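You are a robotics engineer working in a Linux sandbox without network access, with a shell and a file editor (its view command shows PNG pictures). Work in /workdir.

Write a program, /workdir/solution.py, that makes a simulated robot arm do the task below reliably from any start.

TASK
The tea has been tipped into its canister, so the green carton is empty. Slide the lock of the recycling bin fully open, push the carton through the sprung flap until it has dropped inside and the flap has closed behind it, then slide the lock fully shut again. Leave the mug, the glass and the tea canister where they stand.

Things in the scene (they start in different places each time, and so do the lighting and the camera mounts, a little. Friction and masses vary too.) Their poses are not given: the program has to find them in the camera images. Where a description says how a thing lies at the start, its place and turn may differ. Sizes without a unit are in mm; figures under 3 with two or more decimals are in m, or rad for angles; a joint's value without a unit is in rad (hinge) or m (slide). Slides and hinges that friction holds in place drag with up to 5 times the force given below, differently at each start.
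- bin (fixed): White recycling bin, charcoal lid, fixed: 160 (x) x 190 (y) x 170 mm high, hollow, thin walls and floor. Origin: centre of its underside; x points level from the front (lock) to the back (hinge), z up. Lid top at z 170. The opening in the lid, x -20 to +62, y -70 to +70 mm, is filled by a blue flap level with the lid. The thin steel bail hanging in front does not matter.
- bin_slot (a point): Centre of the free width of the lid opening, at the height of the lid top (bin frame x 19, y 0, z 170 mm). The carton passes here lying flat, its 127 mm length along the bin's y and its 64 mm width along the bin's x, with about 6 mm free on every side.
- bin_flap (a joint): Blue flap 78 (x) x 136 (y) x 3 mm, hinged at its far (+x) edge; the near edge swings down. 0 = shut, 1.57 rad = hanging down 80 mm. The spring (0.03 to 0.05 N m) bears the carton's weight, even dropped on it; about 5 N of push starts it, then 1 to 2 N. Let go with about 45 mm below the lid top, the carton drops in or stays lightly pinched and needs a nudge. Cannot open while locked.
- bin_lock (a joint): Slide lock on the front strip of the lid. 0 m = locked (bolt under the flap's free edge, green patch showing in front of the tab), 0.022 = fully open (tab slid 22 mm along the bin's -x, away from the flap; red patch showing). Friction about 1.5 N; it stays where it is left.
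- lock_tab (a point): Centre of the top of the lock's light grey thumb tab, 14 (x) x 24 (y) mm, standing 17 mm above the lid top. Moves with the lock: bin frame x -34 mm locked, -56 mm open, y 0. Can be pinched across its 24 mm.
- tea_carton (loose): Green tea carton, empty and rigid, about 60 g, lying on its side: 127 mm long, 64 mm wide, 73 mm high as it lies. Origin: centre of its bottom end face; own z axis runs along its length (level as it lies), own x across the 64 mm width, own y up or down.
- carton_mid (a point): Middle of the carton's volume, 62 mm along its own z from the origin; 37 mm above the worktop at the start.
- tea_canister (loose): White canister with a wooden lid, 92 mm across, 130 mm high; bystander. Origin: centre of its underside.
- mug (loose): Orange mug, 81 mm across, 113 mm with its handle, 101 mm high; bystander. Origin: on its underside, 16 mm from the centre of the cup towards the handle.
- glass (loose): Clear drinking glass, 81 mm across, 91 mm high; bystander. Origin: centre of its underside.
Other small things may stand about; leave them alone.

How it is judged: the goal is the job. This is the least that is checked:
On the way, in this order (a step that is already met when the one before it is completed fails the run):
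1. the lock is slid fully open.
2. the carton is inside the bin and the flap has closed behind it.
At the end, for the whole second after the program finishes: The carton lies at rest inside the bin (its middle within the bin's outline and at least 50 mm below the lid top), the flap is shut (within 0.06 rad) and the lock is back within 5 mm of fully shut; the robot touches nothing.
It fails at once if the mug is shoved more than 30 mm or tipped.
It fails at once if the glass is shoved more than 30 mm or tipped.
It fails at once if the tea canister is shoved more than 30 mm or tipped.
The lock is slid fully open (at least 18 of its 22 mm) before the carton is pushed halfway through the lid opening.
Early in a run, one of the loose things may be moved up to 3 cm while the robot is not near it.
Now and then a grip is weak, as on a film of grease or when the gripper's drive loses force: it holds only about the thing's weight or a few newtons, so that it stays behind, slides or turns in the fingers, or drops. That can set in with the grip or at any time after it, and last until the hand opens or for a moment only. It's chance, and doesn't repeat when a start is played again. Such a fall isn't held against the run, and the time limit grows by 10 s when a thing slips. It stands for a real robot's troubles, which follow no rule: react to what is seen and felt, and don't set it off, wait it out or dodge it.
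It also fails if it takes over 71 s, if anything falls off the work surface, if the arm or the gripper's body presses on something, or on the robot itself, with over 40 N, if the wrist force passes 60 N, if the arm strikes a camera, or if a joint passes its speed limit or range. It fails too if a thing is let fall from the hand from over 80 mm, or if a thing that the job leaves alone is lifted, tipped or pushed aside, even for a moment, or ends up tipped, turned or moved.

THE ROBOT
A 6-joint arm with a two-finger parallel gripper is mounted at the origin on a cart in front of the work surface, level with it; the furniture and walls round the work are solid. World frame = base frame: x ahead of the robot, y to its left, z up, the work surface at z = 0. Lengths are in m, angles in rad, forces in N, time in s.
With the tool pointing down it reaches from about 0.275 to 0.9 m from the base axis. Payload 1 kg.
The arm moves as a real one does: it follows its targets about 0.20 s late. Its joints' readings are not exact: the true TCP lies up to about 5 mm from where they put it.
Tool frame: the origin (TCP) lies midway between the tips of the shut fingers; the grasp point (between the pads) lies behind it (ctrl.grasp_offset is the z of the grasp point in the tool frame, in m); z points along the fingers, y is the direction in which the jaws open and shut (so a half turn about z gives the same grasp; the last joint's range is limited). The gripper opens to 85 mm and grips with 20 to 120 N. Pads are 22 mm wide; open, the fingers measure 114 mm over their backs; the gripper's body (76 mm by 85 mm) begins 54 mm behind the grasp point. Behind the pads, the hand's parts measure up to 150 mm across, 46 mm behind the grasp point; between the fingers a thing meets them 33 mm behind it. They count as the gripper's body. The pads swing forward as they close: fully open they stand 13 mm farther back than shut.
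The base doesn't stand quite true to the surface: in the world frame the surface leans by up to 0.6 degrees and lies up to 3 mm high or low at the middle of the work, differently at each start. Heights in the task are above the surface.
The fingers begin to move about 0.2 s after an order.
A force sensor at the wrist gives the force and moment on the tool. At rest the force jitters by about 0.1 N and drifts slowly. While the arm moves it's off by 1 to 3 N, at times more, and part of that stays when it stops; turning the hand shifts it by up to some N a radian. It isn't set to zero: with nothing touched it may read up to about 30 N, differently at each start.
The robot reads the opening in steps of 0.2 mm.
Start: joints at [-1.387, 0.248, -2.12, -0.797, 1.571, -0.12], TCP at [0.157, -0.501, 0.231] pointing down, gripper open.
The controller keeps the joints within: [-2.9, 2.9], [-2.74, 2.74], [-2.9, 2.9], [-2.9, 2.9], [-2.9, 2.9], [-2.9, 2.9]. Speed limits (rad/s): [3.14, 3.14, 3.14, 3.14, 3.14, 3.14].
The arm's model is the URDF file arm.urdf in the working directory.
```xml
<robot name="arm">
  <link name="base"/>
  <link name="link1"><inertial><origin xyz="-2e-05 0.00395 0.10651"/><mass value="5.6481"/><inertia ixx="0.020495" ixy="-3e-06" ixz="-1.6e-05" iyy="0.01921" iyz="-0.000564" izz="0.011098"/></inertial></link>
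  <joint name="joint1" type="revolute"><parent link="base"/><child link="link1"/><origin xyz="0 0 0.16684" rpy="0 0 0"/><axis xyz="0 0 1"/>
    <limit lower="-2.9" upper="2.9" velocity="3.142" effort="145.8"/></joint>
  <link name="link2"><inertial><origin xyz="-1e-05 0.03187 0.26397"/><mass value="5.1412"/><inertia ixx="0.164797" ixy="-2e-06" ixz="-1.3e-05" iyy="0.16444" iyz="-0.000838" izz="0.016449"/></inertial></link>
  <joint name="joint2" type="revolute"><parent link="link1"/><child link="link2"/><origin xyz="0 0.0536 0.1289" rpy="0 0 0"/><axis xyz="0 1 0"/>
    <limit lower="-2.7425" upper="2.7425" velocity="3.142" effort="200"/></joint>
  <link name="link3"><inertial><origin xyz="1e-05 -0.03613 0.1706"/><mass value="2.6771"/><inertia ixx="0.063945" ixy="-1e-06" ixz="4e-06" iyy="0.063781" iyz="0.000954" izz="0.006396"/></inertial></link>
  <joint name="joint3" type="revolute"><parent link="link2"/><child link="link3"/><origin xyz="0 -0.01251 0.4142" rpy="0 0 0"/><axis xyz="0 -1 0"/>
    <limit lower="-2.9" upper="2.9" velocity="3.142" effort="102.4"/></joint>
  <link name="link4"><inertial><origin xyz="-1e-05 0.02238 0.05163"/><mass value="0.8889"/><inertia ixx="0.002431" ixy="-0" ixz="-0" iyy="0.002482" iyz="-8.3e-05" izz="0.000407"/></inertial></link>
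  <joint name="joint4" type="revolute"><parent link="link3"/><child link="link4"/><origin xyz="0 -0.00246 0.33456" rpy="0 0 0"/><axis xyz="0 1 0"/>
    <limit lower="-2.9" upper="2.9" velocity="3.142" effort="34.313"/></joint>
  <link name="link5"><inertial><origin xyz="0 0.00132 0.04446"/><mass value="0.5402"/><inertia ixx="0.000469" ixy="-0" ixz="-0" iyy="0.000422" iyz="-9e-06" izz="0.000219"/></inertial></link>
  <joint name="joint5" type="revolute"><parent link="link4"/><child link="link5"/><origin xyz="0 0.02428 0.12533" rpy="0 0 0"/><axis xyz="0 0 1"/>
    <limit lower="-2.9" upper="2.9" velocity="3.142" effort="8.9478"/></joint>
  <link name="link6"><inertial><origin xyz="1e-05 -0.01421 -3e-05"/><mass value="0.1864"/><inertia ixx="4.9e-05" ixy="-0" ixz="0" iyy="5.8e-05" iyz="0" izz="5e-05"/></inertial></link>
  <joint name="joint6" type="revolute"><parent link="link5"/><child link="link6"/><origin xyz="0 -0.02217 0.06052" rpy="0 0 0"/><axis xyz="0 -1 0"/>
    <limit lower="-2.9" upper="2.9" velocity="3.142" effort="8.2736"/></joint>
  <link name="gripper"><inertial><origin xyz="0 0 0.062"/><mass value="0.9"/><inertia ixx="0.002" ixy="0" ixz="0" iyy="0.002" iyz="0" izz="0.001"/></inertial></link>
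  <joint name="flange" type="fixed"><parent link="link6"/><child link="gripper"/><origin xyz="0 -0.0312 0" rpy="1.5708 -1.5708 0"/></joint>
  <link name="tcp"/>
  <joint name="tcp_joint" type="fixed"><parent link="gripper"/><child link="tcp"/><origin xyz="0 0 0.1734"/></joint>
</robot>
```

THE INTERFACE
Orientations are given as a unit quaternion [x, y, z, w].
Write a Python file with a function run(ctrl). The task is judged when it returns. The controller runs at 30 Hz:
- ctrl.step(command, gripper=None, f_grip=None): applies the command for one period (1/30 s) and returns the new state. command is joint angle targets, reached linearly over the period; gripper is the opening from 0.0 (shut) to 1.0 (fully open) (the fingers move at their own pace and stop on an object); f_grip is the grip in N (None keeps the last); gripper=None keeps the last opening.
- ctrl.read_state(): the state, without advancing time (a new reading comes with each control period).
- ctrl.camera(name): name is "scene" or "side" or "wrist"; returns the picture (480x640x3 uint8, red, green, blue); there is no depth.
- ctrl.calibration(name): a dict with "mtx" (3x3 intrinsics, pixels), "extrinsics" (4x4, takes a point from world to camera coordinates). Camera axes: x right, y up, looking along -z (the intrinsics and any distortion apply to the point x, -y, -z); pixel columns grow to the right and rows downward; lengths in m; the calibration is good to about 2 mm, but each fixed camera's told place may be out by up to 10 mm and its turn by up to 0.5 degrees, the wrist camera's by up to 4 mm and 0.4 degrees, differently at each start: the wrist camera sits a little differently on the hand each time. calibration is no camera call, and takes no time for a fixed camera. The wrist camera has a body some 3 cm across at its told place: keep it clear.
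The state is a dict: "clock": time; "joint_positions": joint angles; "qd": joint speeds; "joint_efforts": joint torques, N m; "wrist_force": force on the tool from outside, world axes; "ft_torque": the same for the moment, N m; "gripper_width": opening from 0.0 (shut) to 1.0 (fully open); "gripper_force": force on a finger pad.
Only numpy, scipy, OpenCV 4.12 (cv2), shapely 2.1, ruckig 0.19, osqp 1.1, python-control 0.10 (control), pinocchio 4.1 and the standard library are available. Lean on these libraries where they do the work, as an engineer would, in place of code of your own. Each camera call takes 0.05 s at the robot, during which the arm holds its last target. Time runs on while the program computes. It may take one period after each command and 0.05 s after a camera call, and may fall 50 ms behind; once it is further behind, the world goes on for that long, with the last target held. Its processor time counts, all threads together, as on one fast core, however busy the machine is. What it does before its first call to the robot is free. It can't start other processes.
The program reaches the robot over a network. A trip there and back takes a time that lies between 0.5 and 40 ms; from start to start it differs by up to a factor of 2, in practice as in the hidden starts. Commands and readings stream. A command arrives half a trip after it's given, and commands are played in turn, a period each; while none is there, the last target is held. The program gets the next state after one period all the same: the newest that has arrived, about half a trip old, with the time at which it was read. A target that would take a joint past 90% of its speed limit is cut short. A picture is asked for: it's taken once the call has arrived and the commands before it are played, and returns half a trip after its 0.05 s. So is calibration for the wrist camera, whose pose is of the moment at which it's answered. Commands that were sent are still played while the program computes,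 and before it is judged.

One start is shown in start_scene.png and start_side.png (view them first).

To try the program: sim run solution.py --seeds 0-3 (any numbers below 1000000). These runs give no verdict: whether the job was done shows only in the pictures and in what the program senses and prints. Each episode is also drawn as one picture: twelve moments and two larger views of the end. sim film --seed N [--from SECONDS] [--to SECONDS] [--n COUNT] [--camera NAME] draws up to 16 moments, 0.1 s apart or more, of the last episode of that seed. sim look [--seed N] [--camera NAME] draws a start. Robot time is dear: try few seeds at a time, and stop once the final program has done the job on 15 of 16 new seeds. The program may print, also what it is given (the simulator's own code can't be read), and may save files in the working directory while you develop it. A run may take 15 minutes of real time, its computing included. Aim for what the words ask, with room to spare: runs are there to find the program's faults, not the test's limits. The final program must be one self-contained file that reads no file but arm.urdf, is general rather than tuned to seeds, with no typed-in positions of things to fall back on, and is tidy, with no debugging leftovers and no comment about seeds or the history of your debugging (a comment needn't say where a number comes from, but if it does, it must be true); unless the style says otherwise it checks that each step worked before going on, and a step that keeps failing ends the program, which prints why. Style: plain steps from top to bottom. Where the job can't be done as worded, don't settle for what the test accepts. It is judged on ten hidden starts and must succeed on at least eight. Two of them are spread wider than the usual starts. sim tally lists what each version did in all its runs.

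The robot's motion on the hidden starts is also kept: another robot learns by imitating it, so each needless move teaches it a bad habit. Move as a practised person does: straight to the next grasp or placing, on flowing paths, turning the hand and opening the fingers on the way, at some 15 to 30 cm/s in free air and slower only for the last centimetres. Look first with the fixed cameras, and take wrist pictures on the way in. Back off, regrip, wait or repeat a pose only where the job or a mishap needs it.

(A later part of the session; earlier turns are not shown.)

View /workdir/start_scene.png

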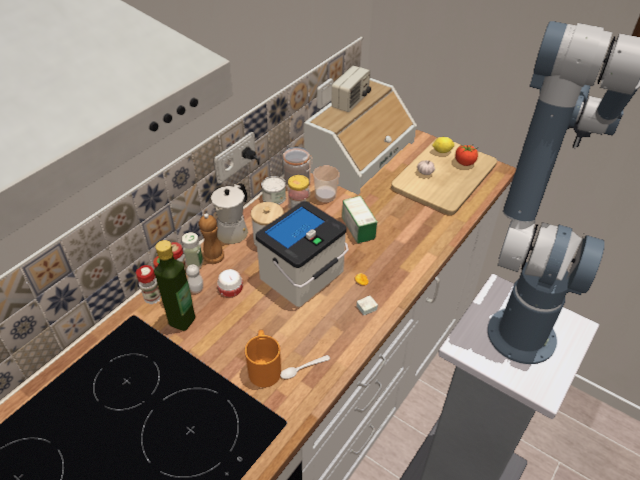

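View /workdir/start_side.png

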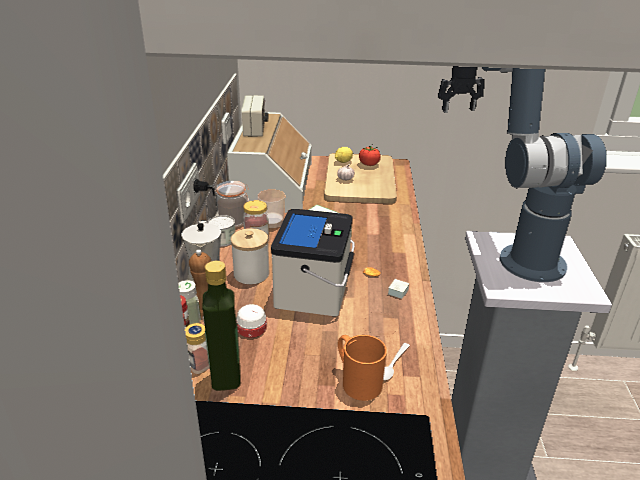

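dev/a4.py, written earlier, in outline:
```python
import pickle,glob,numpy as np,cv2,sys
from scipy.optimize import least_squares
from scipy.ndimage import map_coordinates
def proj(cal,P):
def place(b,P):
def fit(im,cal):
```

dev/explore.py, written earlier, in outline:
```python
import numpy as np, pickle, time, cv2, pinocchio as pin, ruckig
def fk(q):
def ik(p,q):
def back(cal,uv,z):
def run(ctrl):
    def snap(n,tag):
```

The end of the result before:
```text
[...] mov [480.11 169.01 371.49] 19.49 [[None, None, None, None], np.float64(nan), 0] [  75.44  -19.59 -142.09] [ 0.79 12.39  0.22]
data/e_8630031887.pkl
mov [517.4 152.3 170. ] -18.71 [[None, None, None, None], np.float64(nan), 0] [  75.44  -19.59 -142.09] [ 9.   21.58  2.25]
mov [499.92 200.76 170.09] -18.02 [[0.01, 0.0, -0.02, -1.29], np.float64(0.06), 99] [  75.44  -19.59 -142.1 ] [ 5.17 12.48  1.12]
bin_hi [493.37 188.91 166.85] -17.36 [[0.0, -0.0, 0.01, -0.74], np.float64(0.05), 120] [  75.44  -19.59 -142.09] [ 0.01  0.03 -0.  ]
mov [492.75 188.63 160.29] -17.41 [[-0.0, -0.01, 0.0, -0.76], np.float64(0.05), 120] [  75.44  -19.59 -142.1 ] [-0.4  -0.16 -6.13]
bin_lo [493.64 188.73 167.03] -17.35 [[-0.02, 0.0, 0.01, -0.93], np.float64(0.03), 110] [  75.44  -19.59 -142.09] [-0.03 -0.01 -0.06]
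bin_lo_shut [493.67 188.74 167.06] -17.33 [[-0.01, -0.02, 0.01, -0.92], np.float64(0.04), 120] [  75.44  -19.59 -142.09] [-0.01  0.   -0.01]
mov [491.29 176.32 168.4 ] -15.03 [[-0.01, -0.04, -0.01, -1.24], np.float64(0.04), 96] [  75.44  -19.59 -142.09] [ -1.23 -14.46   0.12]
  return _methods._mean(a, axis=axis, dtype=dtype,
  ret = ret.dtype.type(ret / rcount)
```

```bash
cd /workdir; cat > dev/a5.py <<'E'
import pickle,glob,numpy as np,cv2,sys
sys.path.insert(0,'dev');from a4 import *
rows=[]
for f in sorted(glob.glob('data/[ce]_*')):
    log,pics=pickle.load(open(f,'rb'))
    p=pics[2];T=fk(p['s1']['joint_positions']);cal=dict(mtx=p['cal']['mtx'],extrinsics=p['cal']['extrinsics']@T)
    im=(255*(p['im']/255.)**.6).astype('u1');Z=cv2.resize(im,None,fx=3,fy=3,interpolation=cv2.INTER_CUBIC)
    for s in(-1,1):
        P=np.array([[11,42.5*s,-13],[-11,42.5*s,-13],[-11,42.5*s,-50.5],[11,42.5*s,-50.5]])*1e-3
        cv2.polylines(Z,[((proj(cal,P)+.5)*3-.5).round().astype('i4')],True,(0,255,0),1)
    rows.append(np.vstack([Z[900:1440,500:860],Z[900:1440,1500:1860]]))
cv2.imwrite('pics/f.png',np.hstack(rows)[...,::-1])
print(cal)
E
python3 dev/a5.py
```

View /workdir/pics/f.png

```text
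{'mtx': array([[487.81,   0.  , 320.39],
       [  0.  , 487.81, 241.39],
       [  0.  ,   0.  ,   1.  ]]), 'extrinsics': array([[ 0.  ,  1.  , -0.  ,  0.02],
       [ 0.95, -0.  ,  0.3 , -0.03],
       [ 0.3 , -0.  , -0.95, -0.16],
       [ 0.  ,  0.  ,  0.  ,  1.  ]])}
```

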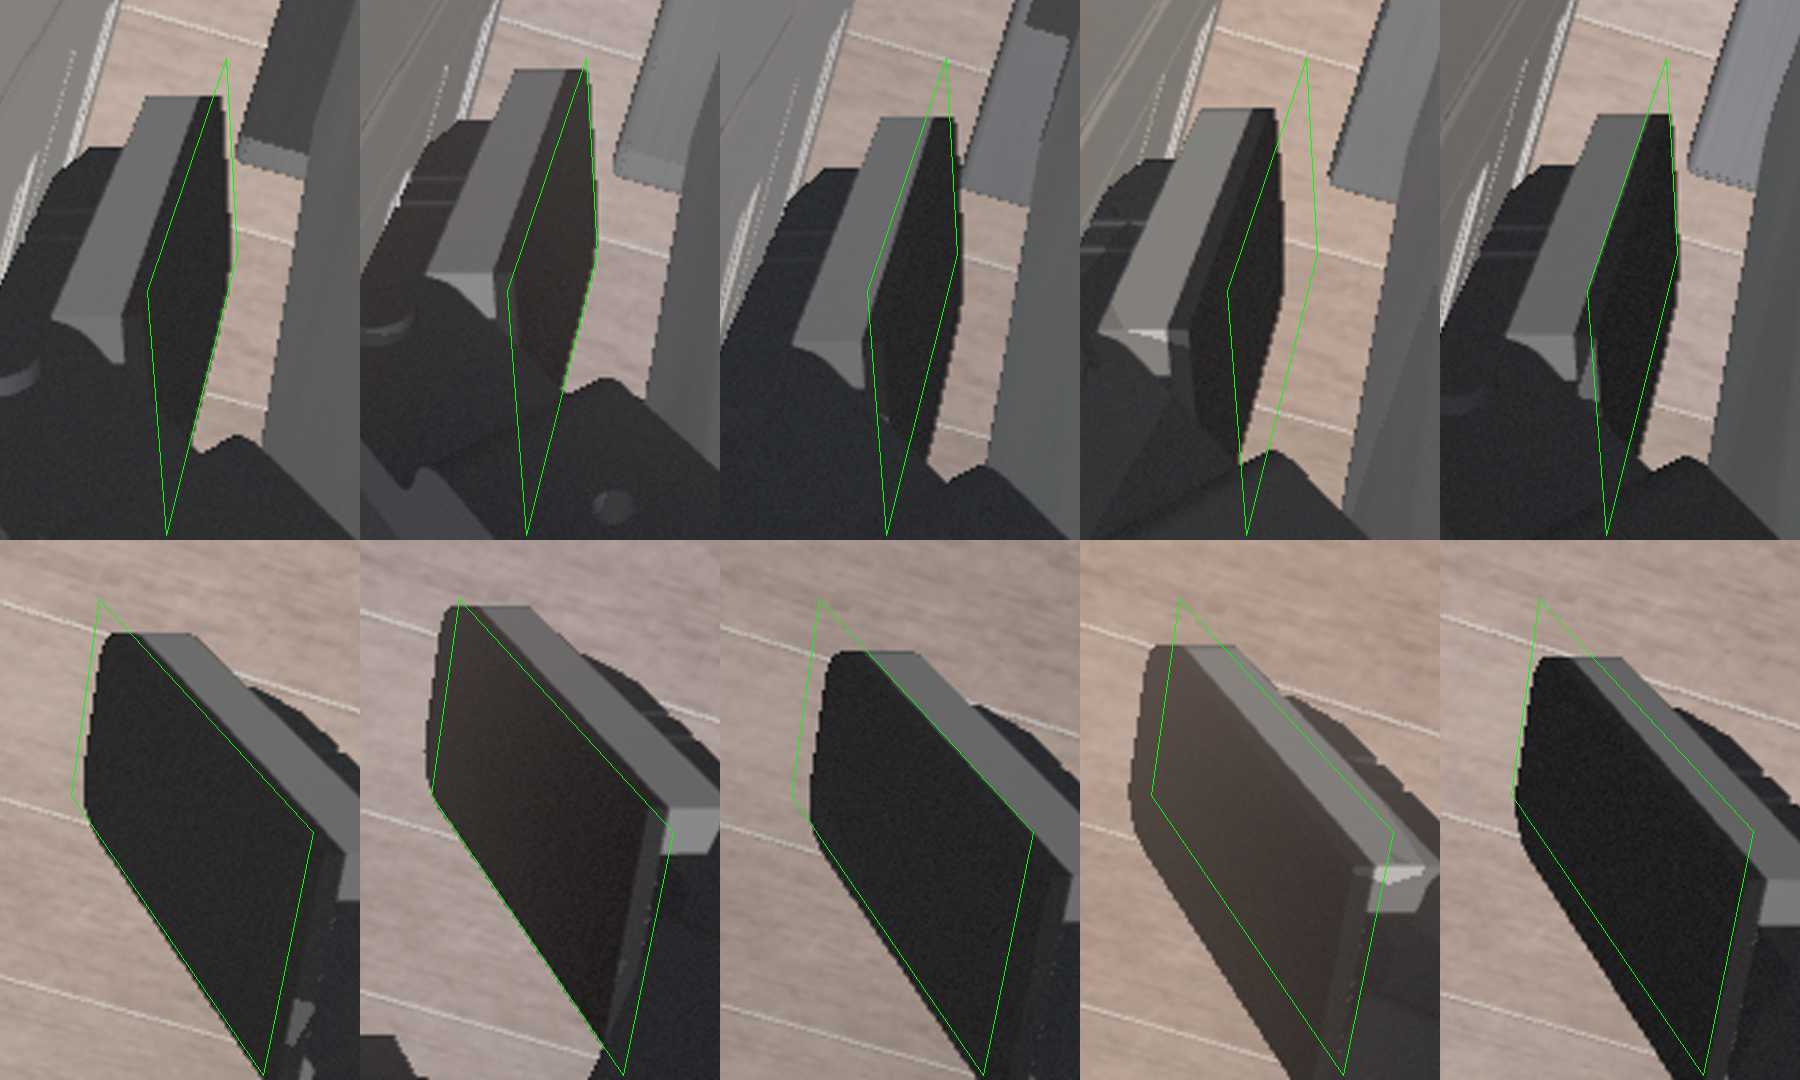

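```bash
cd /workdir; mkdir -p looks; for s in $(seq 0 79); do f=$(sim look --seed $s | awk '{print $2}'); mv $f looks/s$s.png; done; for s in $(seq 0 29); do f=$(sim look --seed $s --camera wrist| awk '{print $2}'); mv $f looks/w$s.png; done; cat > dev/selfcal.py <<'E'
# approximate scene-camera poses for the look pictures, from the worktop texture of a calibrated picture
import pickle,glob,numpy as np,cv2,sys
sys.path.insert(0,'dev');from explore import back
sift=cv2.SIFT_create(contrastThreshold=.01);refs=[]
for f in sorted(glob.glob('data/[ce]_*')):
    p=pickle.load(open(f,'rb'))[1][0];k,d=sift.detectAndCompute(cv2.cvtColor(p['im'],cv2.COLOR_RGB2GRAY),None)
    P=back(p['cal'],np.array([a.pt for a in k]),0);ok=(P[:,0]>.28)&(P[:,0]<.85)&(P[:,1]>-.7);refs.append((P[ok],d[ok]))
K=p['cal']['mtx'];out={}
for s in range(80):
    im=cv2.imread(f'looks/s{s}.png')[...,::-1].copy();k,d=sift.detectAndCompute(cv2.cvtColor(im,cv2.COLOR_RGB2GRAY),None);A=[];B=[]
    for P,dr in refs:
        for a,b in cv2.BFMatcher().knnMatch(dr,d,k=2):
            if a.distance<.75*b.distance:A.append(P[a.queryIdx]);B.append(k[a.trainIdx].pt)
    ok,r,t,inl=cv2.solvePnPRansac(np.array(A),np.array(B),K,None,reprojectionError=6,iterationsCount=500,flags=cv2.SOLVEPNP_SQPNP)
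    r,t=cv2.solvePnPRefineLM(np.array(A)[inl[:,0]],np.array(B)[inl[:,0]],K,None,r,t)
    E=np.eye(4);E[:3,:3]=cv2.Rodrigues(r)[0];E[:3,3]=t[:,0];E=np.diag([1,-1,-1,1])@E
    out[s]=(im,dict(mtx=K,extrinsics=E))
    if s<12:print(s,len(inl),np.linalg.inv(E)[:3,3].round(3))
pickle.dump(out,open('data/looks.pkl','wb'))
E
python3 dev/selfcal.py; python3 -c "
import cv2,numpy as np
I=[cv2.imread(f'looks/s{i}.png')[140:380,190:470] for i in range(16,51)]
cv2.imwrite('pics/m.png',np.vstack([np.hstack(I[k*7:k*7+7]) for k in range(5)]))"
```

View /workdir/pics/m.png

```text
0 1506 [-0.086  1.028  1.149]
1 1764 [-0.1    1.021  1.184]
2 1296 [-0.087  1.004  1.189]
3 1776 [-0.114  1.019  1.191]
4 1803 [-0.094  1.034  1.211]
5 1007 [-0.101  1.045  1.174]
6 1109 [-0.11   1.037  1.197]
7 871 [-0.165  1.016  1.18 ]
8 1160 [-0.122  1.038  1.198]
9 881 [-0.104  1.056  1.155]
10 911 [-0.144  1.018  1.158]
11 655 [-0.101  1.063  1.205]
```

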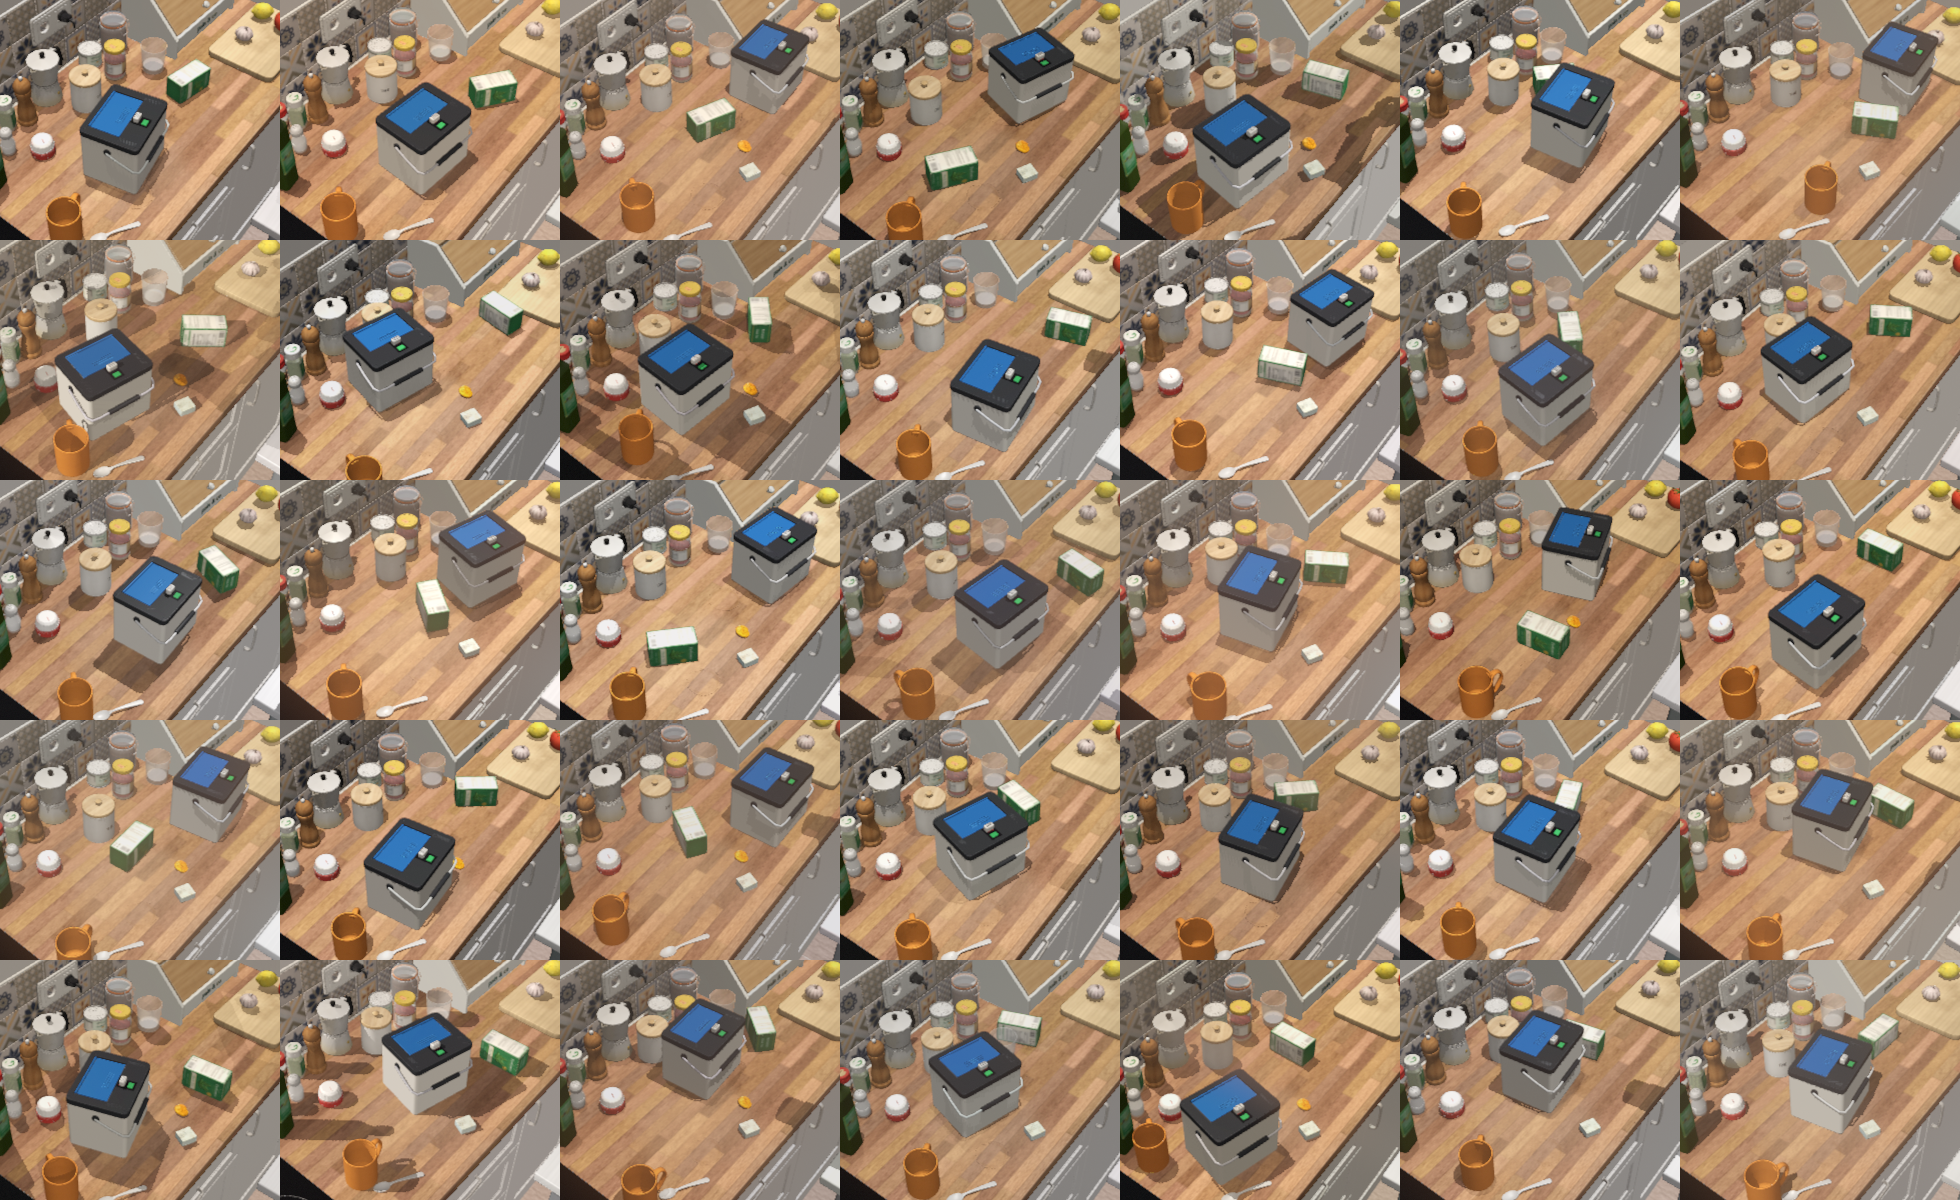

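```bash
cd /workdir; cat > dev/part1.py <<'E'
"""Unlock the recycling bin, post the empty tea carton through its flap, and lock the bin again.

A pose is (x, y, z, yaw). The hand always points down; its yaw is that of the tool's x axis,
on which side the wrist camera sits. Lengths are in m, angles in rad, forces in N.
"""
import itertools

import cv2
import numpy as np
import pinocchio as pin
import ruckig
from scipy.ndimage import map_coordinates
from scipy.optimize import least_squares
from shapely.geometry import MultiPoint, Point

cv2.setNumThreads(1)

# The bin. Its pose is that of the centre of the lid top.
BIN_SIZE = np.array([0.160, 0.190, 0.170])
FLAP_NEAR, FLAP_FAR, FLAP_HALF = -0.019, 0.059, 0.068
HINGE_BACK = 0.065
SLOT_X = 0.019
TAB_SHUT, TAB_OPEN, TAB_HALF, TAB_HEIGHT = -0.034, -0.056, 0.007, 0.017

# The carton as it lies: length, width, height. Its pose is that of the centre of its top face.
CARTON = np.array([0.127, 0.064, 0.073])
WORK_AREA = ((0.28, 0.72), (-0.42, 0.42))

# The hand.
OPENING = 0.085
PAD_HALF, PAD_THICK, PAD_SWING = 0.011, 0.0075, 0.013


class Failure(Exception):
    """A step that cannot be completed."""


# ---------------------------------------------------------------- geometry

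def turn(yaw):
    c, s = np.cos(yaw), np.sin(yaw)
    return np.array([[c, -s, 0], [s, c, 0], [0, 0, 1]])


def place(pose, points):
    """Points given in the frame of a pose, in the world."""
    return np.asarray(points) @ turn(pose[3]).T + pose[:3]


def relative(pose, points):
    """World points in the frame of a pose."""
    return (np.asarray(points) - pose[:3]) @ turn(pose[3])


def nearest_half_turn(yaw, to):
    return to + (yaw - to + np.pi / 2) % np.pi - np.pi / 2


def box(size):
    """Corners of a box that hangs below the centre of its top face."""
    return np.array(list(itertools.product((-0.5, 0.5), (-0.5, 0.5), (-1, 0)))) * size


# ---------------------------------------------------------------- vision

class View:
    """A picture with the camera's intrinsics and its world-to-camera transform."""

    def __init__(self, image, mtx, extrinsics):
        self.image, self.mtx, self.extrinsics = image, mtx, extrinsics
        self.matrix = mtx @ np.diag([1, -1, -1]) @ extrinsics[:3]
        self.centre = np.linalg.inv(extrinsics)[:3, 3]

    def project(self, points):
        h = points @ self.matrix[:, :3].T + self.matrix[:, 3]
        return h[..., :2] / np.maximum(h[..., 2:], 1e-3)

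    def on_plane(self, pixels, z):
        """Where the rays through the pixels meet the level plane at height z."""
        rays = np.c_[pixels, np.ones(len(pixels))] @ np.linalg.inv(self.matrix[:, :3]).T
        return self.centre + rays * (z - self.centre[2]) / rays[:, 2:]

    def colours(self, points):
        """Red, green and blue at world points; black outside the picture."""
        pixels = self.project(points).astype(np.float32).reshape(-1, points.shape[-2], 2)
        rgb = cv2.remap(self.image, pixels, None, cv2.INTER_LINEAR).astype(np.float32)
        return np.moveaxis(rgb.reshape(points.shape), -1, 0)

    def covered_by(self, *solids):
        """Mask of the pixels that convex solids, given by their corners, take up."""
        mask = np.zeros(self.image.shape[:2], np.uint8)
        for corners in solids:
            pixels = np.clip(self.project(corners), -1e4, 1e4).round().astype(np.int32)
            cv2.fillConvexPoly(mask, cv2.convexHull(pixels), 1)
        return mask


def sample(channel, pixels):
    return map_coordinates(channel, [pixels[..., 1], pixels[..., 0]], order=1, mode="nearest")


def is_blue(r, g, b):
    return (b > 1.35 * r) & (b > 1.15 * g) & (b > r + 25)


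def is_green(r, g, b):
    return (g > 1.04 * r + 2) & (g > 1.1 * b + 2)


def is_red(r, g, b):
    return (r > 1.5 * g) & (r > 1.5 * b) & (r > g + 25)


def fit_outline(view, channel, corners_at, guess, stiffness, reaches, min_drop, hidden=None, edges=None):
    """Adjust parameters until a convex solid's outline lies where the channel drops outwards.

    corners_at maps the parameters to world corners. stiffness (pixels per unit) ties each
    parameter to its guess. Returns the parameters and the share of the outline that was found.
    """
    params = np.array(guess, float)
    rows, columns = channel.shape
    along = np.linspace(0.08, 0.92, 20)[:, None]
    for reach in reaches:
        corners = view.project(corners_at(params))
        hull = cv2.convexHull(corners.astype(np.float32), returnPoints=False)[:, 0]
        first, second = np.array(edges or list(zip(hull, np.roll(hull, -1)))).T

        def outline(p):
            c = view.project(corners_at(p))
            return (c[first, None] * (1 - along) + c[second, None] * along).reshape(-1, 2)

        points = outline(params)
        normals = np.repeat((corners[second] - corners[first])[:, ::-1] * [1, -1], len(along), axis=0)
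        normals /= np.linalg.norm(normals, axis=1, keepdims=True) + 1e-9
        normals *= np.sign(np.sum(normals * (points - corners.mean(0)), axis=1, keepdims=True))
        offsets = np.arange(-reach - 2, reach + 2.1, 0.5)
        profile = sample(channel, points[:, None] + normals[:, None] * offsets[:, None])
        drop = profile[:, :-4] - profile[:, 4:]
        index = np.arange(len(points))[:, None]
        peak = drop[:, 2:-2].argmax(1)[:, None] + np.arange(5)
        weight = np.maximum(drop[index, peak] - 0.5 * drop[index, peak[:, 2:3]], 1e-9)
        found = points + normals * (np.sum(weight * offsets[peak + 2], 1) / weight.sum(1))[:, None]
        visible = np.all((points > 3) & (points < [columns - 4, rows - 4]), axis=1)
        if hidden is not None:
            visible &= sample(hidden, points) == 0
        used = visible & (drop[index, peak[:, 2:3]][:, 0] > min_drop)
        if used.sum() < 20:
            return params, 0.0

        def misfit(p):
            return np.r_[np.sum((outline(p) - found) * normals, 1)[used], (p - guess) * stiffness]

        result = least_squares(misfit, params, loss="cauchy", f_scale=reach / 4, x_scale="jac", max_nfev=8)
        params = result.x
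    return params, np.sum(np.abs(result.fun[:used.sum()]) < 2) / visible.sum()


def measure_camera_shift(view):
    """How far the wrist camera sits from its told place, from the open pads' outline.

    The view is in the tool frame. The pads are darker than what lies behind them.
    """
    t = np.linspace(0, 1, 8)[:, None]
    tip, gap = -PAD_SWING, OPENING / 2
    points, outward = [], []
    for side in (-1, 1):
        for a, b, out in (((0.006, side * gap, tip), (-0.006, side * gap, tip), (0, -side, 0)),
                          ((-PAD_HALF, side * gap, tip - 0.005), (-PAD_HALF, side * gap, tip - 0.022), (-1, 0, 0)),
                          ((PAD_CORNER, side * (gap + 0.001), tip), (PAD_CORNER, side * (gap + 0.006), tip), (1, 0, 0))):
            line = np.array(a) * (1 - t) + np.array(b) * t
            direction = np.diff(view.project(line[[0, -1]]), axis=0)[0]
            normal = direction[::-1] * [1, -1] / np.linalg.norm(direction)
            normal *= np.sign(normal @ (view.project(line[0] + 1e-3 * np.array(out)) - view.project(line[0])))
            points.append(line)
            outward.append(np.tile(normal, (len(t), 1)))
    points, outward = np.vstack(points), np.vstack(outward)
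    light = np.log(cv2.GaussianBlur(view.image[..., 0].astype(np.float32), (0, 0), 0.8) + 20)
    shift = np.zeros(3)
    for step, count in ((0.0008, 8), (0.0002, 4)):
        trials = shift + step * np.array(list(itertools.product(range(-count, count + 1), repeat=3)))
        pixels = view.project(points - trials[:, None])
        spread = outward * max(1.0, step * 2000)
        contrast = np.tanh(1.5 * (sample(light, pixels + spread) - sample(light, pixels - spread))).mean(1)
        shift = trials[contrast.argmax()]
    return shift, contrast.max()


def spot_bin(view, lid_z):
    """Rough pose of the bin from the blue patch that has the flap's size, or None."""
    blue = is_blue(*np.moveaxis(view.image.astype(np.float32), -1, 0)).astype(np.uint8)
    blue = cv2.morphologyEx(blue, cv2.MORPH_CLOSE, np.ones((5, 5), np.uint8))
    contours = cv2.findContours(blue, cv2.RETR_EXTERNAL, cv2.CHAIN_APPROX_SIMPLE)[0]
    for contour in sorted(contours, key=cv2.contourArea, reverse=True)[:5]:
        outline = view.on_plane(contour[:, 0], lid_z)[:, :2].astype(np.float32)
        centre, sides, angle = cv2.minAreaRect(outline)
        if abs(min(sides) - (HINGE_BACK - FLAP_NEAR)) < 0.018 and abs(max(sides) - 2 * FLAP_HALF) < 0.022:
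            yaw = np.radians(angle) + (np.pi / 2 if sides[0] > sides[1] else 0)
            poses = [np.r_[place(np.r_[centre, lid_z, a], [-(FLAP_NEAR + HINGE_BACK) / 2, 0, 0]), a]
                     for a in (nearest_half_turn(yaw, 0), nearest_half_turn(yaw, np.pi))]
            return max(poses, key=lambda pose: patch_share(view, pose, TAB_OPEN, is_green))
    return None


def measure_bin(view, rough):
    """Pose of the bin from the flap's three straight edges in a close view, or None."""
    guess = spot_bin(view, rough[2])
    if guess is None:
        return None
    flap = np.array([(FLAP_FAR, FLAP_HALF, 0), (FLAP_NEAR, FLAP_HALF, 0),
                     (FLAP_NEAR, -FLAP_HALF, 0), (FLAP_FAR, -FLAP_HALF, 0)])
    blueness = view.image[..., 2].astype(np.float32) - view.image[..., 0]
    pose, share = fit_outline(view, blueness, lambda p: place(p, flap), guess, np.zeros(4), (10, 3), 15,
                              edges=[(0, 1), (1, 2), (2, 3)])
    return pose if share > 0.7 else None


def patch_share(view, bin_pose, x, test, half=(0.005, 0.007)):
    """Share of a patch on the lid's centre line that passes a colour test."""
    grid = np.array(list(itertools.product(np.linspace(-1, 1, 9), np.linspace(-1, 1, 9), [0])))
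    return test(*view.colours(place(bin_pose, grid * [*half, 0] + [x, 0, 0]))).mean()


def spot_carton(view, area, size, top_z, hidden):
    """The best match of the carton's silhouette within an area: its pose and a score up to about 1."""
    cell, half = 0.004, 36
    xs, ys = (np.arange(low - half * cell, high + half * cell, cell) for low, high in area)
    grid = np.stack(np.broadcast_arrays(xs[:, None], ys[None, :], top_z), axis=-1)
    r, g, b = view.colours(grid)
    green = is_green(r, g, b)
    pale = (g > 0.88 * r) & (b > 0.72 * r) & (b < 1.15 * r) & (g > 45) & ~green
    known = (sample(hidden, view.project(grid)) == 0) & (r + g + b > 0)
    inside = (np.where(green, 1.5, np.where(pale, 0.6, -1.0)) * known).astype(np.float32)
    around = ((green + 0.4 * pale) * known).astype(np.float32)
    centre = np.r_[np.mean(area, axis=1), top_z]
    best_score, best_pose = -np.inf, None
    for yaw in np.arange(0, np.pi, np.pi / 18):
        corners = view.on_plane(view.project(place(np.r_[centre, yaw], box(size))), top_z)
        cells = ((corners - centre)[:, 1::-1] / cell + half).round().astype(np.int32)
        shape = cv2.fillConvexPoly(np.zeros((2 * half + 1,) * 2, np.float32), cv2.convexHull(cells), 1)
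        ring = cv2.dilate(shape, np.ones((7, 7), np.uint8)) - shape
        score = (cv2.matchTemplate(inside, shape, cv2.TM_CCORR)
                 - cv2.matchTemplate(around, ring, cv2.TM_CCORR)) / shape.sum()
        greens = cv2.matchTemplate((green & known).astype(np.float32), shape, cv2.TM_CCORR) / shape.sum()
        score *= np.minimum(greens / 0.03, 1)
        i, j = np.unravel_index(score.argmax(), score.shape)
        if score[i, j] > best_score:
            best_score, best_pose = score[i, j], np.array([xs[i + half], ys[j + half], top_z, yaw])
    return best_pose, best_score


def greenness(view):
    r, g, b = cv2.split(view.image.astype(np.float32))
    return (g - np.maximum(r, b)) / (g + np.maximum(r, b) + 20)


def around(pose, radius):
    return [(pose[0] - radius, pose[0] + radius), (pose[1] - radius, pose[1] + radius)]


PAD_CORNER = 0.010
E
cat > dev/t1.py <<'E'
import sys,pickle,time,glob;sys.path.insert(0,'dev')
from part1 import *
from shapely.geometry import Polygon
np.set_printoptions(precision=3,suppress=True,linewidth=150)
L=pickle.load(open('data/looks.pkl','rb'));tiles=[]
def draw(im,v,P,k,o,col=(255,0,255)):
    uv=(v.project(P)-o+.5)*k-.5
    for i in range(8):
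        for j in range(i):
            if bin(i^j).count('1')==1: cv2.line(im,tuple(uv[i].round().astype(int).tolist()),tuple(uv[j].round().astype(int).tolist()),col,1)
if __name__=='__main__':
  for s,(im,cal) in L.items():
    v=View(im,**cal);t=time.process_time();b=spot_bin(v,.17);t1=time.process_time()
    if b is None: print(s,'no bin');continue
    h=v.covered_by(place(b,box(BIN_SIZE+[.006,.006,0])))
    c,s0=spot_carton(v,WORK_AREA,CARTON,.073,h);t2=time.process_time();c,sc=spot_carton(v,around(c,.04),CARTON,.073,h)
    B=MultiPoint(place(b,box(BIN_SIZE))).convex_hull
    print(s,b,c,round(s0,2),round(sc,2),'gap %.3f hand %.3f'%(B.distance(MultiPoint(place(c,box(CARTON))).convex_hull),B.distance(MultiPoint(place(c,box([.04,.15,0]))).convex_hull)),round(t1-t,3),round(t2-t1,3),round(time.process_time()-t2,3))
    o=(v.project(c[:3])-[48,40]).astype(int);T=cv2.resize(im[o[1]:o[1]+96,o[0]:o[0]+96],None,fx=2,fy=2,interpolation=cv2.INTER_CUBIC);draw(T,v,place(c,box(CARTON)),2,o);cv2.putText(T,str(s),(2,14),0,.5,(0,0,255),2);tiles.append(T)
  tiles+=[T*0]*(80-len(tiles))
  cv2.imwrite('pics/m.png',np.vstack([np.hstack(tiles[k*10:k*10+10]) for k in range(8)])[...,::-1])
E
OMP_NUM_THREADS=1 python3 dev/t1.py
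```

View /workdir/pics/m.png

```text
0 [ 0.538  0.308  0.17  -0.005] [ 0.52  -0.048  0.073  2.443] 0.72 0.7 gap 0.195 hand 0.190 0.006 0.038 0.028
1 [0.469 0.002 0.17  0.318] [0.488 0.208 0.073 2.967] 0.58 0.73 gap 0.053 hand 0.020 0.003 0.037 0.028
2 [ 0.485  0.206  0.17  -0.288] [ 0.456 -0.08   0.073  1.745] 0.62 0.65 gap 0.117 hand 0.140 0.002 0.037 0.027
3 [ 0.53  -0.017  0.17   0.059] [0.468 0.188 0.073 1.571] 0.52 0.59 gap 0.048 hand 0.089 0.002 0.036 0.027
4 [ 0.511  0.137  0.17  -0.283] [ 0.48  -0.184  0.073  0.524] 0.56 0.45 gap 0.154 hand 0.155 0.002 0.036 0.027
5 [0.524 0.171 0.17  0.277] [ 0.444 -0.092  0.073  0.349] 0.75 0.7 gap 0.100 hand 0.081 0.002 0.038 0.029
6 [ 0.473 -0.046  0.17   0.26 ] [0.536 0.236 0.073 2.793] 0.48 0.65 gap 0.130 hand 0.092 0.002 0.037 0.027
7 [ 0.528 -0.031  0.17  -0.195] [0.564 0.18  0.073 0.698] 0.56 0.64 gap 0.049 hand 0.056 0.003 0.038 0.028
8 [ 0.513  0.232  0.17  -0.077] [ 0.412 -0.196  0.073  1.745] 0.33 0.27 gap 0.270 hand 0.301 0.003 0.037 0.028
9 [ 0.494  0.224  0.17  -0.162] [ 0.568 -0.032  0.073  2.094] 0.49 0.44 gap 0.079 hand 0.115 0.002 0.037 0.028
10 [ 0.514  0.176  0.17  -0.188] [ 0.596 -0.128  0.073  2.094] 0.65 0.65 gap 0.126 hand 0.161 0.003 0.038 0.03
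11 [ 0.471 -0.163  0.17   0.207] [0.496 0.044 0.073 1.396] 0.55 0.56 gap 0.032 hand 0.070 0.003 0.039 0.029
12 [ 0.493 -0.138  0.17   0.284] [0.504 0.084 0.073 2.443] 0.69 0.73 gap 0.044 hand 0.057 0.002 0.039 0.029
13 [ 0.457 -0.134  0.17  -0.166] [0.62  0.076 0.073 0.873] 0.77 0.78 gap 0.079 hand 0.123 0.003 0.039 0.03
14 [ 0.451 -0.066  0.17   0.249] [0.652 0.048 0.073 2.094] 0.56 0.53 gap 0.096 hand 0.065 0.003 0.039 0.03
15 [ 0.6    0.177  0.17  -0.314] [ 0.456 -0.18   0.073  2.618] 0.89 0.76 gap 0.244 hand 0.211 0.003 0.039 0.03
16 [0.506 0.208 0.17  0.214] [ 0.528 -0.124  0.073  1.571] 0.85 0.77 gap 0.166 hand 0.203 0.003 0.039 0.03
17 [ 0.489  0.207  0.17  -0.089] [ 0.472 -0.096  0.073  0.873] 0.81 0.78 gap 0.138 hand 0.149 0.003 0.04 0.029
18 [ 0.508 -0.154  0.17   0.047] [0.544 0.084 0.073 0.873] 0.6 0.64 gap 0.072 hand 0.076 0.003 0.04 0.03
19 [ 0.534 -0.089  0.17  -0.303] [0.516 0.284 0.073 0.873] 0.6 0.76 gap 0.189 hand 0.208 0.002 0.038 0.029
20 [ 0.507  0.272  0.17  -0.15 ] [ 0.512 -0.12   0.073  0.349] 0.56 0.51 gap 0.235 hand 0.217 0.003 0.039 0.029
21 [0.474 0.096 0.17  0.188] [ 0.68  -0.064  0.073  2.094] 0.27 0.25 gap 0.066 hand 0.105 0.003 0.038 0.029
22 [ 0.496 -0.157  0.17   0.145] [ 0.456 -0.004  0.073  0.349] 0.43 0.44 gap 0.018 hand 0.000 0.002 0.037 0.028
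23 [ 0.535  0.271  0.17  -0.306] [ 0.468 -0.08   0.073  0.698] 0.55 0.55 gap 0.189 hand 0.203 0.003 0.038 0.029
24 [ 0.618  0.178  0.17  -0.279] [ 0.488 -0.248  0.073  1.92 ] 0.64 0.6 gap 0.280 hand 0.290 0.003 0.036 0.027
25 [ 0.54   0.23   0.17  -0.093] [ 0.56  -0.132  0.073  2.269] 0.74 0.67 gap 0.196 hand 0.196 0.002 0.037 0.029
26 [0.421 0.214 0.17  0.154] [ 0.428 -0.176  0.073  0.349] 0.84 0.78 gap 0.248 hand 0.214 0.003 0.038 0.029
27 [ 0.467 -0.097  0.17  -0.127] [0.488 0.096 0.073 0.524] 0.47 0.49 gap 0.035 hand 0.028 0.003 0.037 0.029
28 [ 0.461  0.227  0.17  -0.146] [ 0.556 -0.02   0.073  2.269] 0.44 0.46 gap 0.073 hand 0.107 0.003 0.037 0.028
29 [ 0.553  0.17   0.17  -0.167] [ 0.492 -0.172  0.073  0.698] 0.86 0.74 gap 0.183 hand 0.188 0.003 0.037 0.028
30 [0.47  0.141 0.17  0.069] [ 0.456 -0.144  0.073  2.618] 0.91 0.86 gap 0.127 hand 0.115 0.003 0.038 0.029
31 [ 0.502 -0.07   0.17  -0.248] [0.544 0.064 0.073 1.745] 0.19 0.2 gap 0.000 hand 0.000 0.003 0.038 0.028
32 [ 0.491 -0.15   0.17  -0.117] [0.532 0.264 0.073 0.698] 0.59 0.77 gap 0.253 hand 0.255 0.003 0.037 0.029
33 [ 0.452  0.159  0.17  -0.142] [ 0.392 -0.156  0.073  2.618] 0.77 0.68 gap 0.172 hand 0.148 0.003 0.038 0.029
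34 [0.548 0.143 0.17  0.251] [ 0.512 -0.112  0.073  0.524] 0.32 0.27 gap 0.095 hand 0.068 0.003 0.04 0.029
35 [ 0.526 -0.073  0.17   0.308] [0.448 0.2   0.073 0.349] 0.58 0.68 gap 0.154 hand 0.113 0.003 0.037 0.028
36 [ 0.453  0.225  0.17  -0.063] [ 0.524 -0.188  0.073  2.967] 0.89 0.76 gap 0.274 hand 0.236 0.003 0.037 0.028
37 [ 0.489 -0.123  0.17   0.133] [0.56  0.136 0.073 1.745] 0.35 0.34 gap 0.087 hand 0.129 0.003 0.038 0.029
38 [0.468 0.255 0.17  0.097] [ 0.536 -0.168  0.073  0.698] 0.87 0.75 gap 0.271 hand 0.260 0.003 0.038 0.028
39 [ 0.445 -0.086  0.17   0.007] [0.584 0.116 0.073 2.443] 0.45 0.56 gap 0.088 hand 0.045 0.003 0.037 0.029
40 [ 0.504  0.171  0.17  -0.316] [ 0.54  -0.064  0.073  2.618] 0.57 0.54 gap 0.073 hand 0.046 0.003 0.037 0.028
41 [0.505 0.168 0.17  0.235] [ 0.584 -0.092  0.073  0.698] 0.41 0.38 gap 0.119 hand 0.100 0.003 0.037 0.028
42 [0.497 0.17  0.17  0.143] [ 0.556 -0.068  0.073  2.094] 0.33 0.33 gap 0.078 hand 0.102 0.003 0.039 0.029
43 [0.559 0.08  0.17  0.241] [ 0.5   -0.112  0.073  0.175] 0.49 0.44 gap 0.047 hand 0.004 0.003 0.038 0.028
44 [0.549 0.248 0.17  0.327] [ 0.424 -0.032  0.073  0.349] 0.76 0.78 gap 0.117 hand 0.122 0.003 0.037 0.029
45 [ 0.536  0.118  0.17  -0.253] [ 0.42  -0.1    0.073  0.175] 0.74 0.72 gap 0.090 hand 0.069 0.003 0.039 0.03
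46 [0.597 0.059 0.17  0.101] [ 0.556 -0.168  0.073  2.269] 0.6 0.51 gap 0.056 hand 0.068 0.003 0.039 0.029
47 [ 0.546  0.182  0.17  -0.274] [ 0.624 -0.148  0.073  2.618] 0.56 0.51 gap 0.158 hand 0.150 0.003 0.038 0.029
48 [ 0.496  0.323  0.17  -0.244] [ 0.58  -0.072  0.073  2.793] 0.5 0.45 gap 0.232 hand 0.209 0.003 0.038 0.028
49 [0.566 0.099 0.17  0.133] [ 0.536 -0.052  0.073  1.571] 0.24 0.22 gap 0.000 hand 0.026 0.003 0.038 0.029
50 [0.507 0.141 0.17  0.174] [ 0.528 -0.128  0.073  1.571] 0.41 0.4 gap 0.106 hand 0.142 0.003 0.037 0.027
51 [ 0.478 -0.06   0.17  -0.194] [0.488 0.112 0.073 1.047] 0.49 0.54 gap 0.005 hand 0.032 0.003 0.038 0.029
52 [ 0.474  0.109  0.17  -0.181] [ 0.452 -0.168  0.073  1.396] 0.75 0.72 gap 0.118 hand 0.161 0.003 0.038 0.029
53 [0.48  0.017 0.17  0.302] [0.52  0.256 0.073 2.094] 0.58 0.61 gap 0.054 hand 0.086 0.003 0.037 0.028
54 [ 0.479  0.154  0.17  -0.154] [ 0.516 -0.192  0.073  0.349] 0.6 0.52 gap 0.189 hand 0.166 0.003 0.038 0.028
55 [ 0.556  0.121  0.17  -0.222] [0.748 0.336 0.073 2.443] 0.0 0.0 gap 0.135 hand 0.092 0.003 0.04 0.03
56 [0.495 0.147 0.17  0.174] [ 0.496 -0.148  0.073  0.698] 0.6 0.55 gap 0.136 hand 0.120 0.003 0.04 0.028
57 [ 0.448  0.194  0.17  -0.108] [ 0.52  -0.104  0.073  1.571] 0.62 0.61 gap 0.131 hand 0.174 0.003 0.038 0.029
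58 [ 0.559  0.131  0.17  -0.025] [ 0.568 -0.068  0.073  0.175] 0.29 0.27 gap 0.060 hand 0.027 0.003 0.039 0.029
59 [ 0.453 -0.065  0.17  -0.119] [0.472 0.14  0.073 0.698] 0.63 0.71 gap 0.043 hand 0.045 0.003 0.038 0.028
60 [ 0.419 -0.138  0.17   0.34 ] [0.576 0.02  0.073 2.443] 0.63 0.63 gap 0.073 hand 0.046 0.003 0.039 0.03
61 [0.504 0.021 0.17  0.148] [0.664 0.172 0.073 0.698] 0.48 0.47 gap 0.038 hand 0.082 0.003 0.038 0.029
62 [ 0.462  0.235  0.17  -0.043] [ 0.492 -0.084  0.073  2.094] 0.61 0.6 gap 0.152 hand 0.166 0.003 0.039 0.029
63 [ 0.482 -0.157  0.17   0.008] [0.544 0.172 0.073 2.269] 0.53 0.67 gap 0.164 hand 0.170 0.003 0.039 0.029
64 [ 0.505 -0.151  0.17   0.053] [0.508 0.064 0.073 0.698] 0.46 0.51 gap 0.056 hand 0.048 0.002 0.045 0.033
65 [ 0.524 -0.117  0.17  -0.193] [0.52  0.276 0.073 1.92 ] 0.49 0.57 gap 0.219 hand 0.240 0.003 0.052 0.033
66 [ 0.49  -0.023  0.17   0.087] [0.576 0.22  0.073 2.793] 0.55 0.72 gap 0.106 hand 0.065 0.004 0.049 0.029
67 [ 0.433  0.114  0.17  -0.294] [ 0.424 -0.168  0.073  1.92 ] 0.65 0.57 gap 0.107 hand 0.123 0.003 0.039 0.03
68 [0.449 0.236 0.17  0.093] [ 0.44  -0.124  0.073  2.094] 0.59 0.52 gap 0.191 hand 0.213 0.003 0.039 0.03
69 [0.537 0.206 0.17  0.172] [ 0.596 -0.16   0.073  2.793] 0.59 0.53 gap 0.216 hand 0.200 0.003 0.04 0.032
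70 [ 0.45  -0.087  0.17  -0.173] [0.548 0.136 0.073 1.745] 0.69 0.71 gap 0.071 hand 0.097 0.003 0.041 0.029
71 [ 0.511 -0.17   0.17   0.013] [0.436 0.032 0.073 2.094] 0.6 0.62 gap 0.037 hand 0.070 0.003 0.04 0.03
72 [ 0.465 -0.136  0.17  -0.274] [0.472 0.04  0.073 0.349] 0.69 0.7 gap 0.013 hand 0.003 0.003 0.041 0.031
73 [ 0.435 -0.131  0.17   0.344] [0.508 0.048 0.073 0.   ] 0.5 0.53 gap 0.031 hand 0.005 0.003 0.039 0.03
74 [ 0.491 -0.025  0.17   0.232] [0.6   0.188 0.073 0.175] 0.49 0.55 gap 0.059 hand 0.052 0.003 0.04 0.036
75 [ 0.496  0.087  0.17  -0.056] [ 0.516 -0.208  0.073  2.967] 0.63 0.54 gap 0.159 hand 0.121 0.004 0.057 0.041
76 [0.522 0.219 0.17  0.143] [ 0.492 -0.076  0.073  2.793] 0.62 0.58 gap 0.139 hand 0.118 0.004 0.056 0.042
77 [ 0.483 -0.11   0.17  -0.116] [0.56  0.056 0.073 0.175] 0.77 0.74 gap 0.030 hand 0.001 0.004 0.056 0.042
78 [ 0.452 -0.014  0.17   0.234] [0.496 0.272 0.073 0.698] 0.57 0.75 gap 0.116 hand 0.107 0.004 0.057 0.041
79 [0.583 0.108 0.17  0.172] [ 0.556 -0.08   0.073  0.   ] 0.42 0.4 gap 0.049 hand 0.009 0.003 0.055 0.04
```

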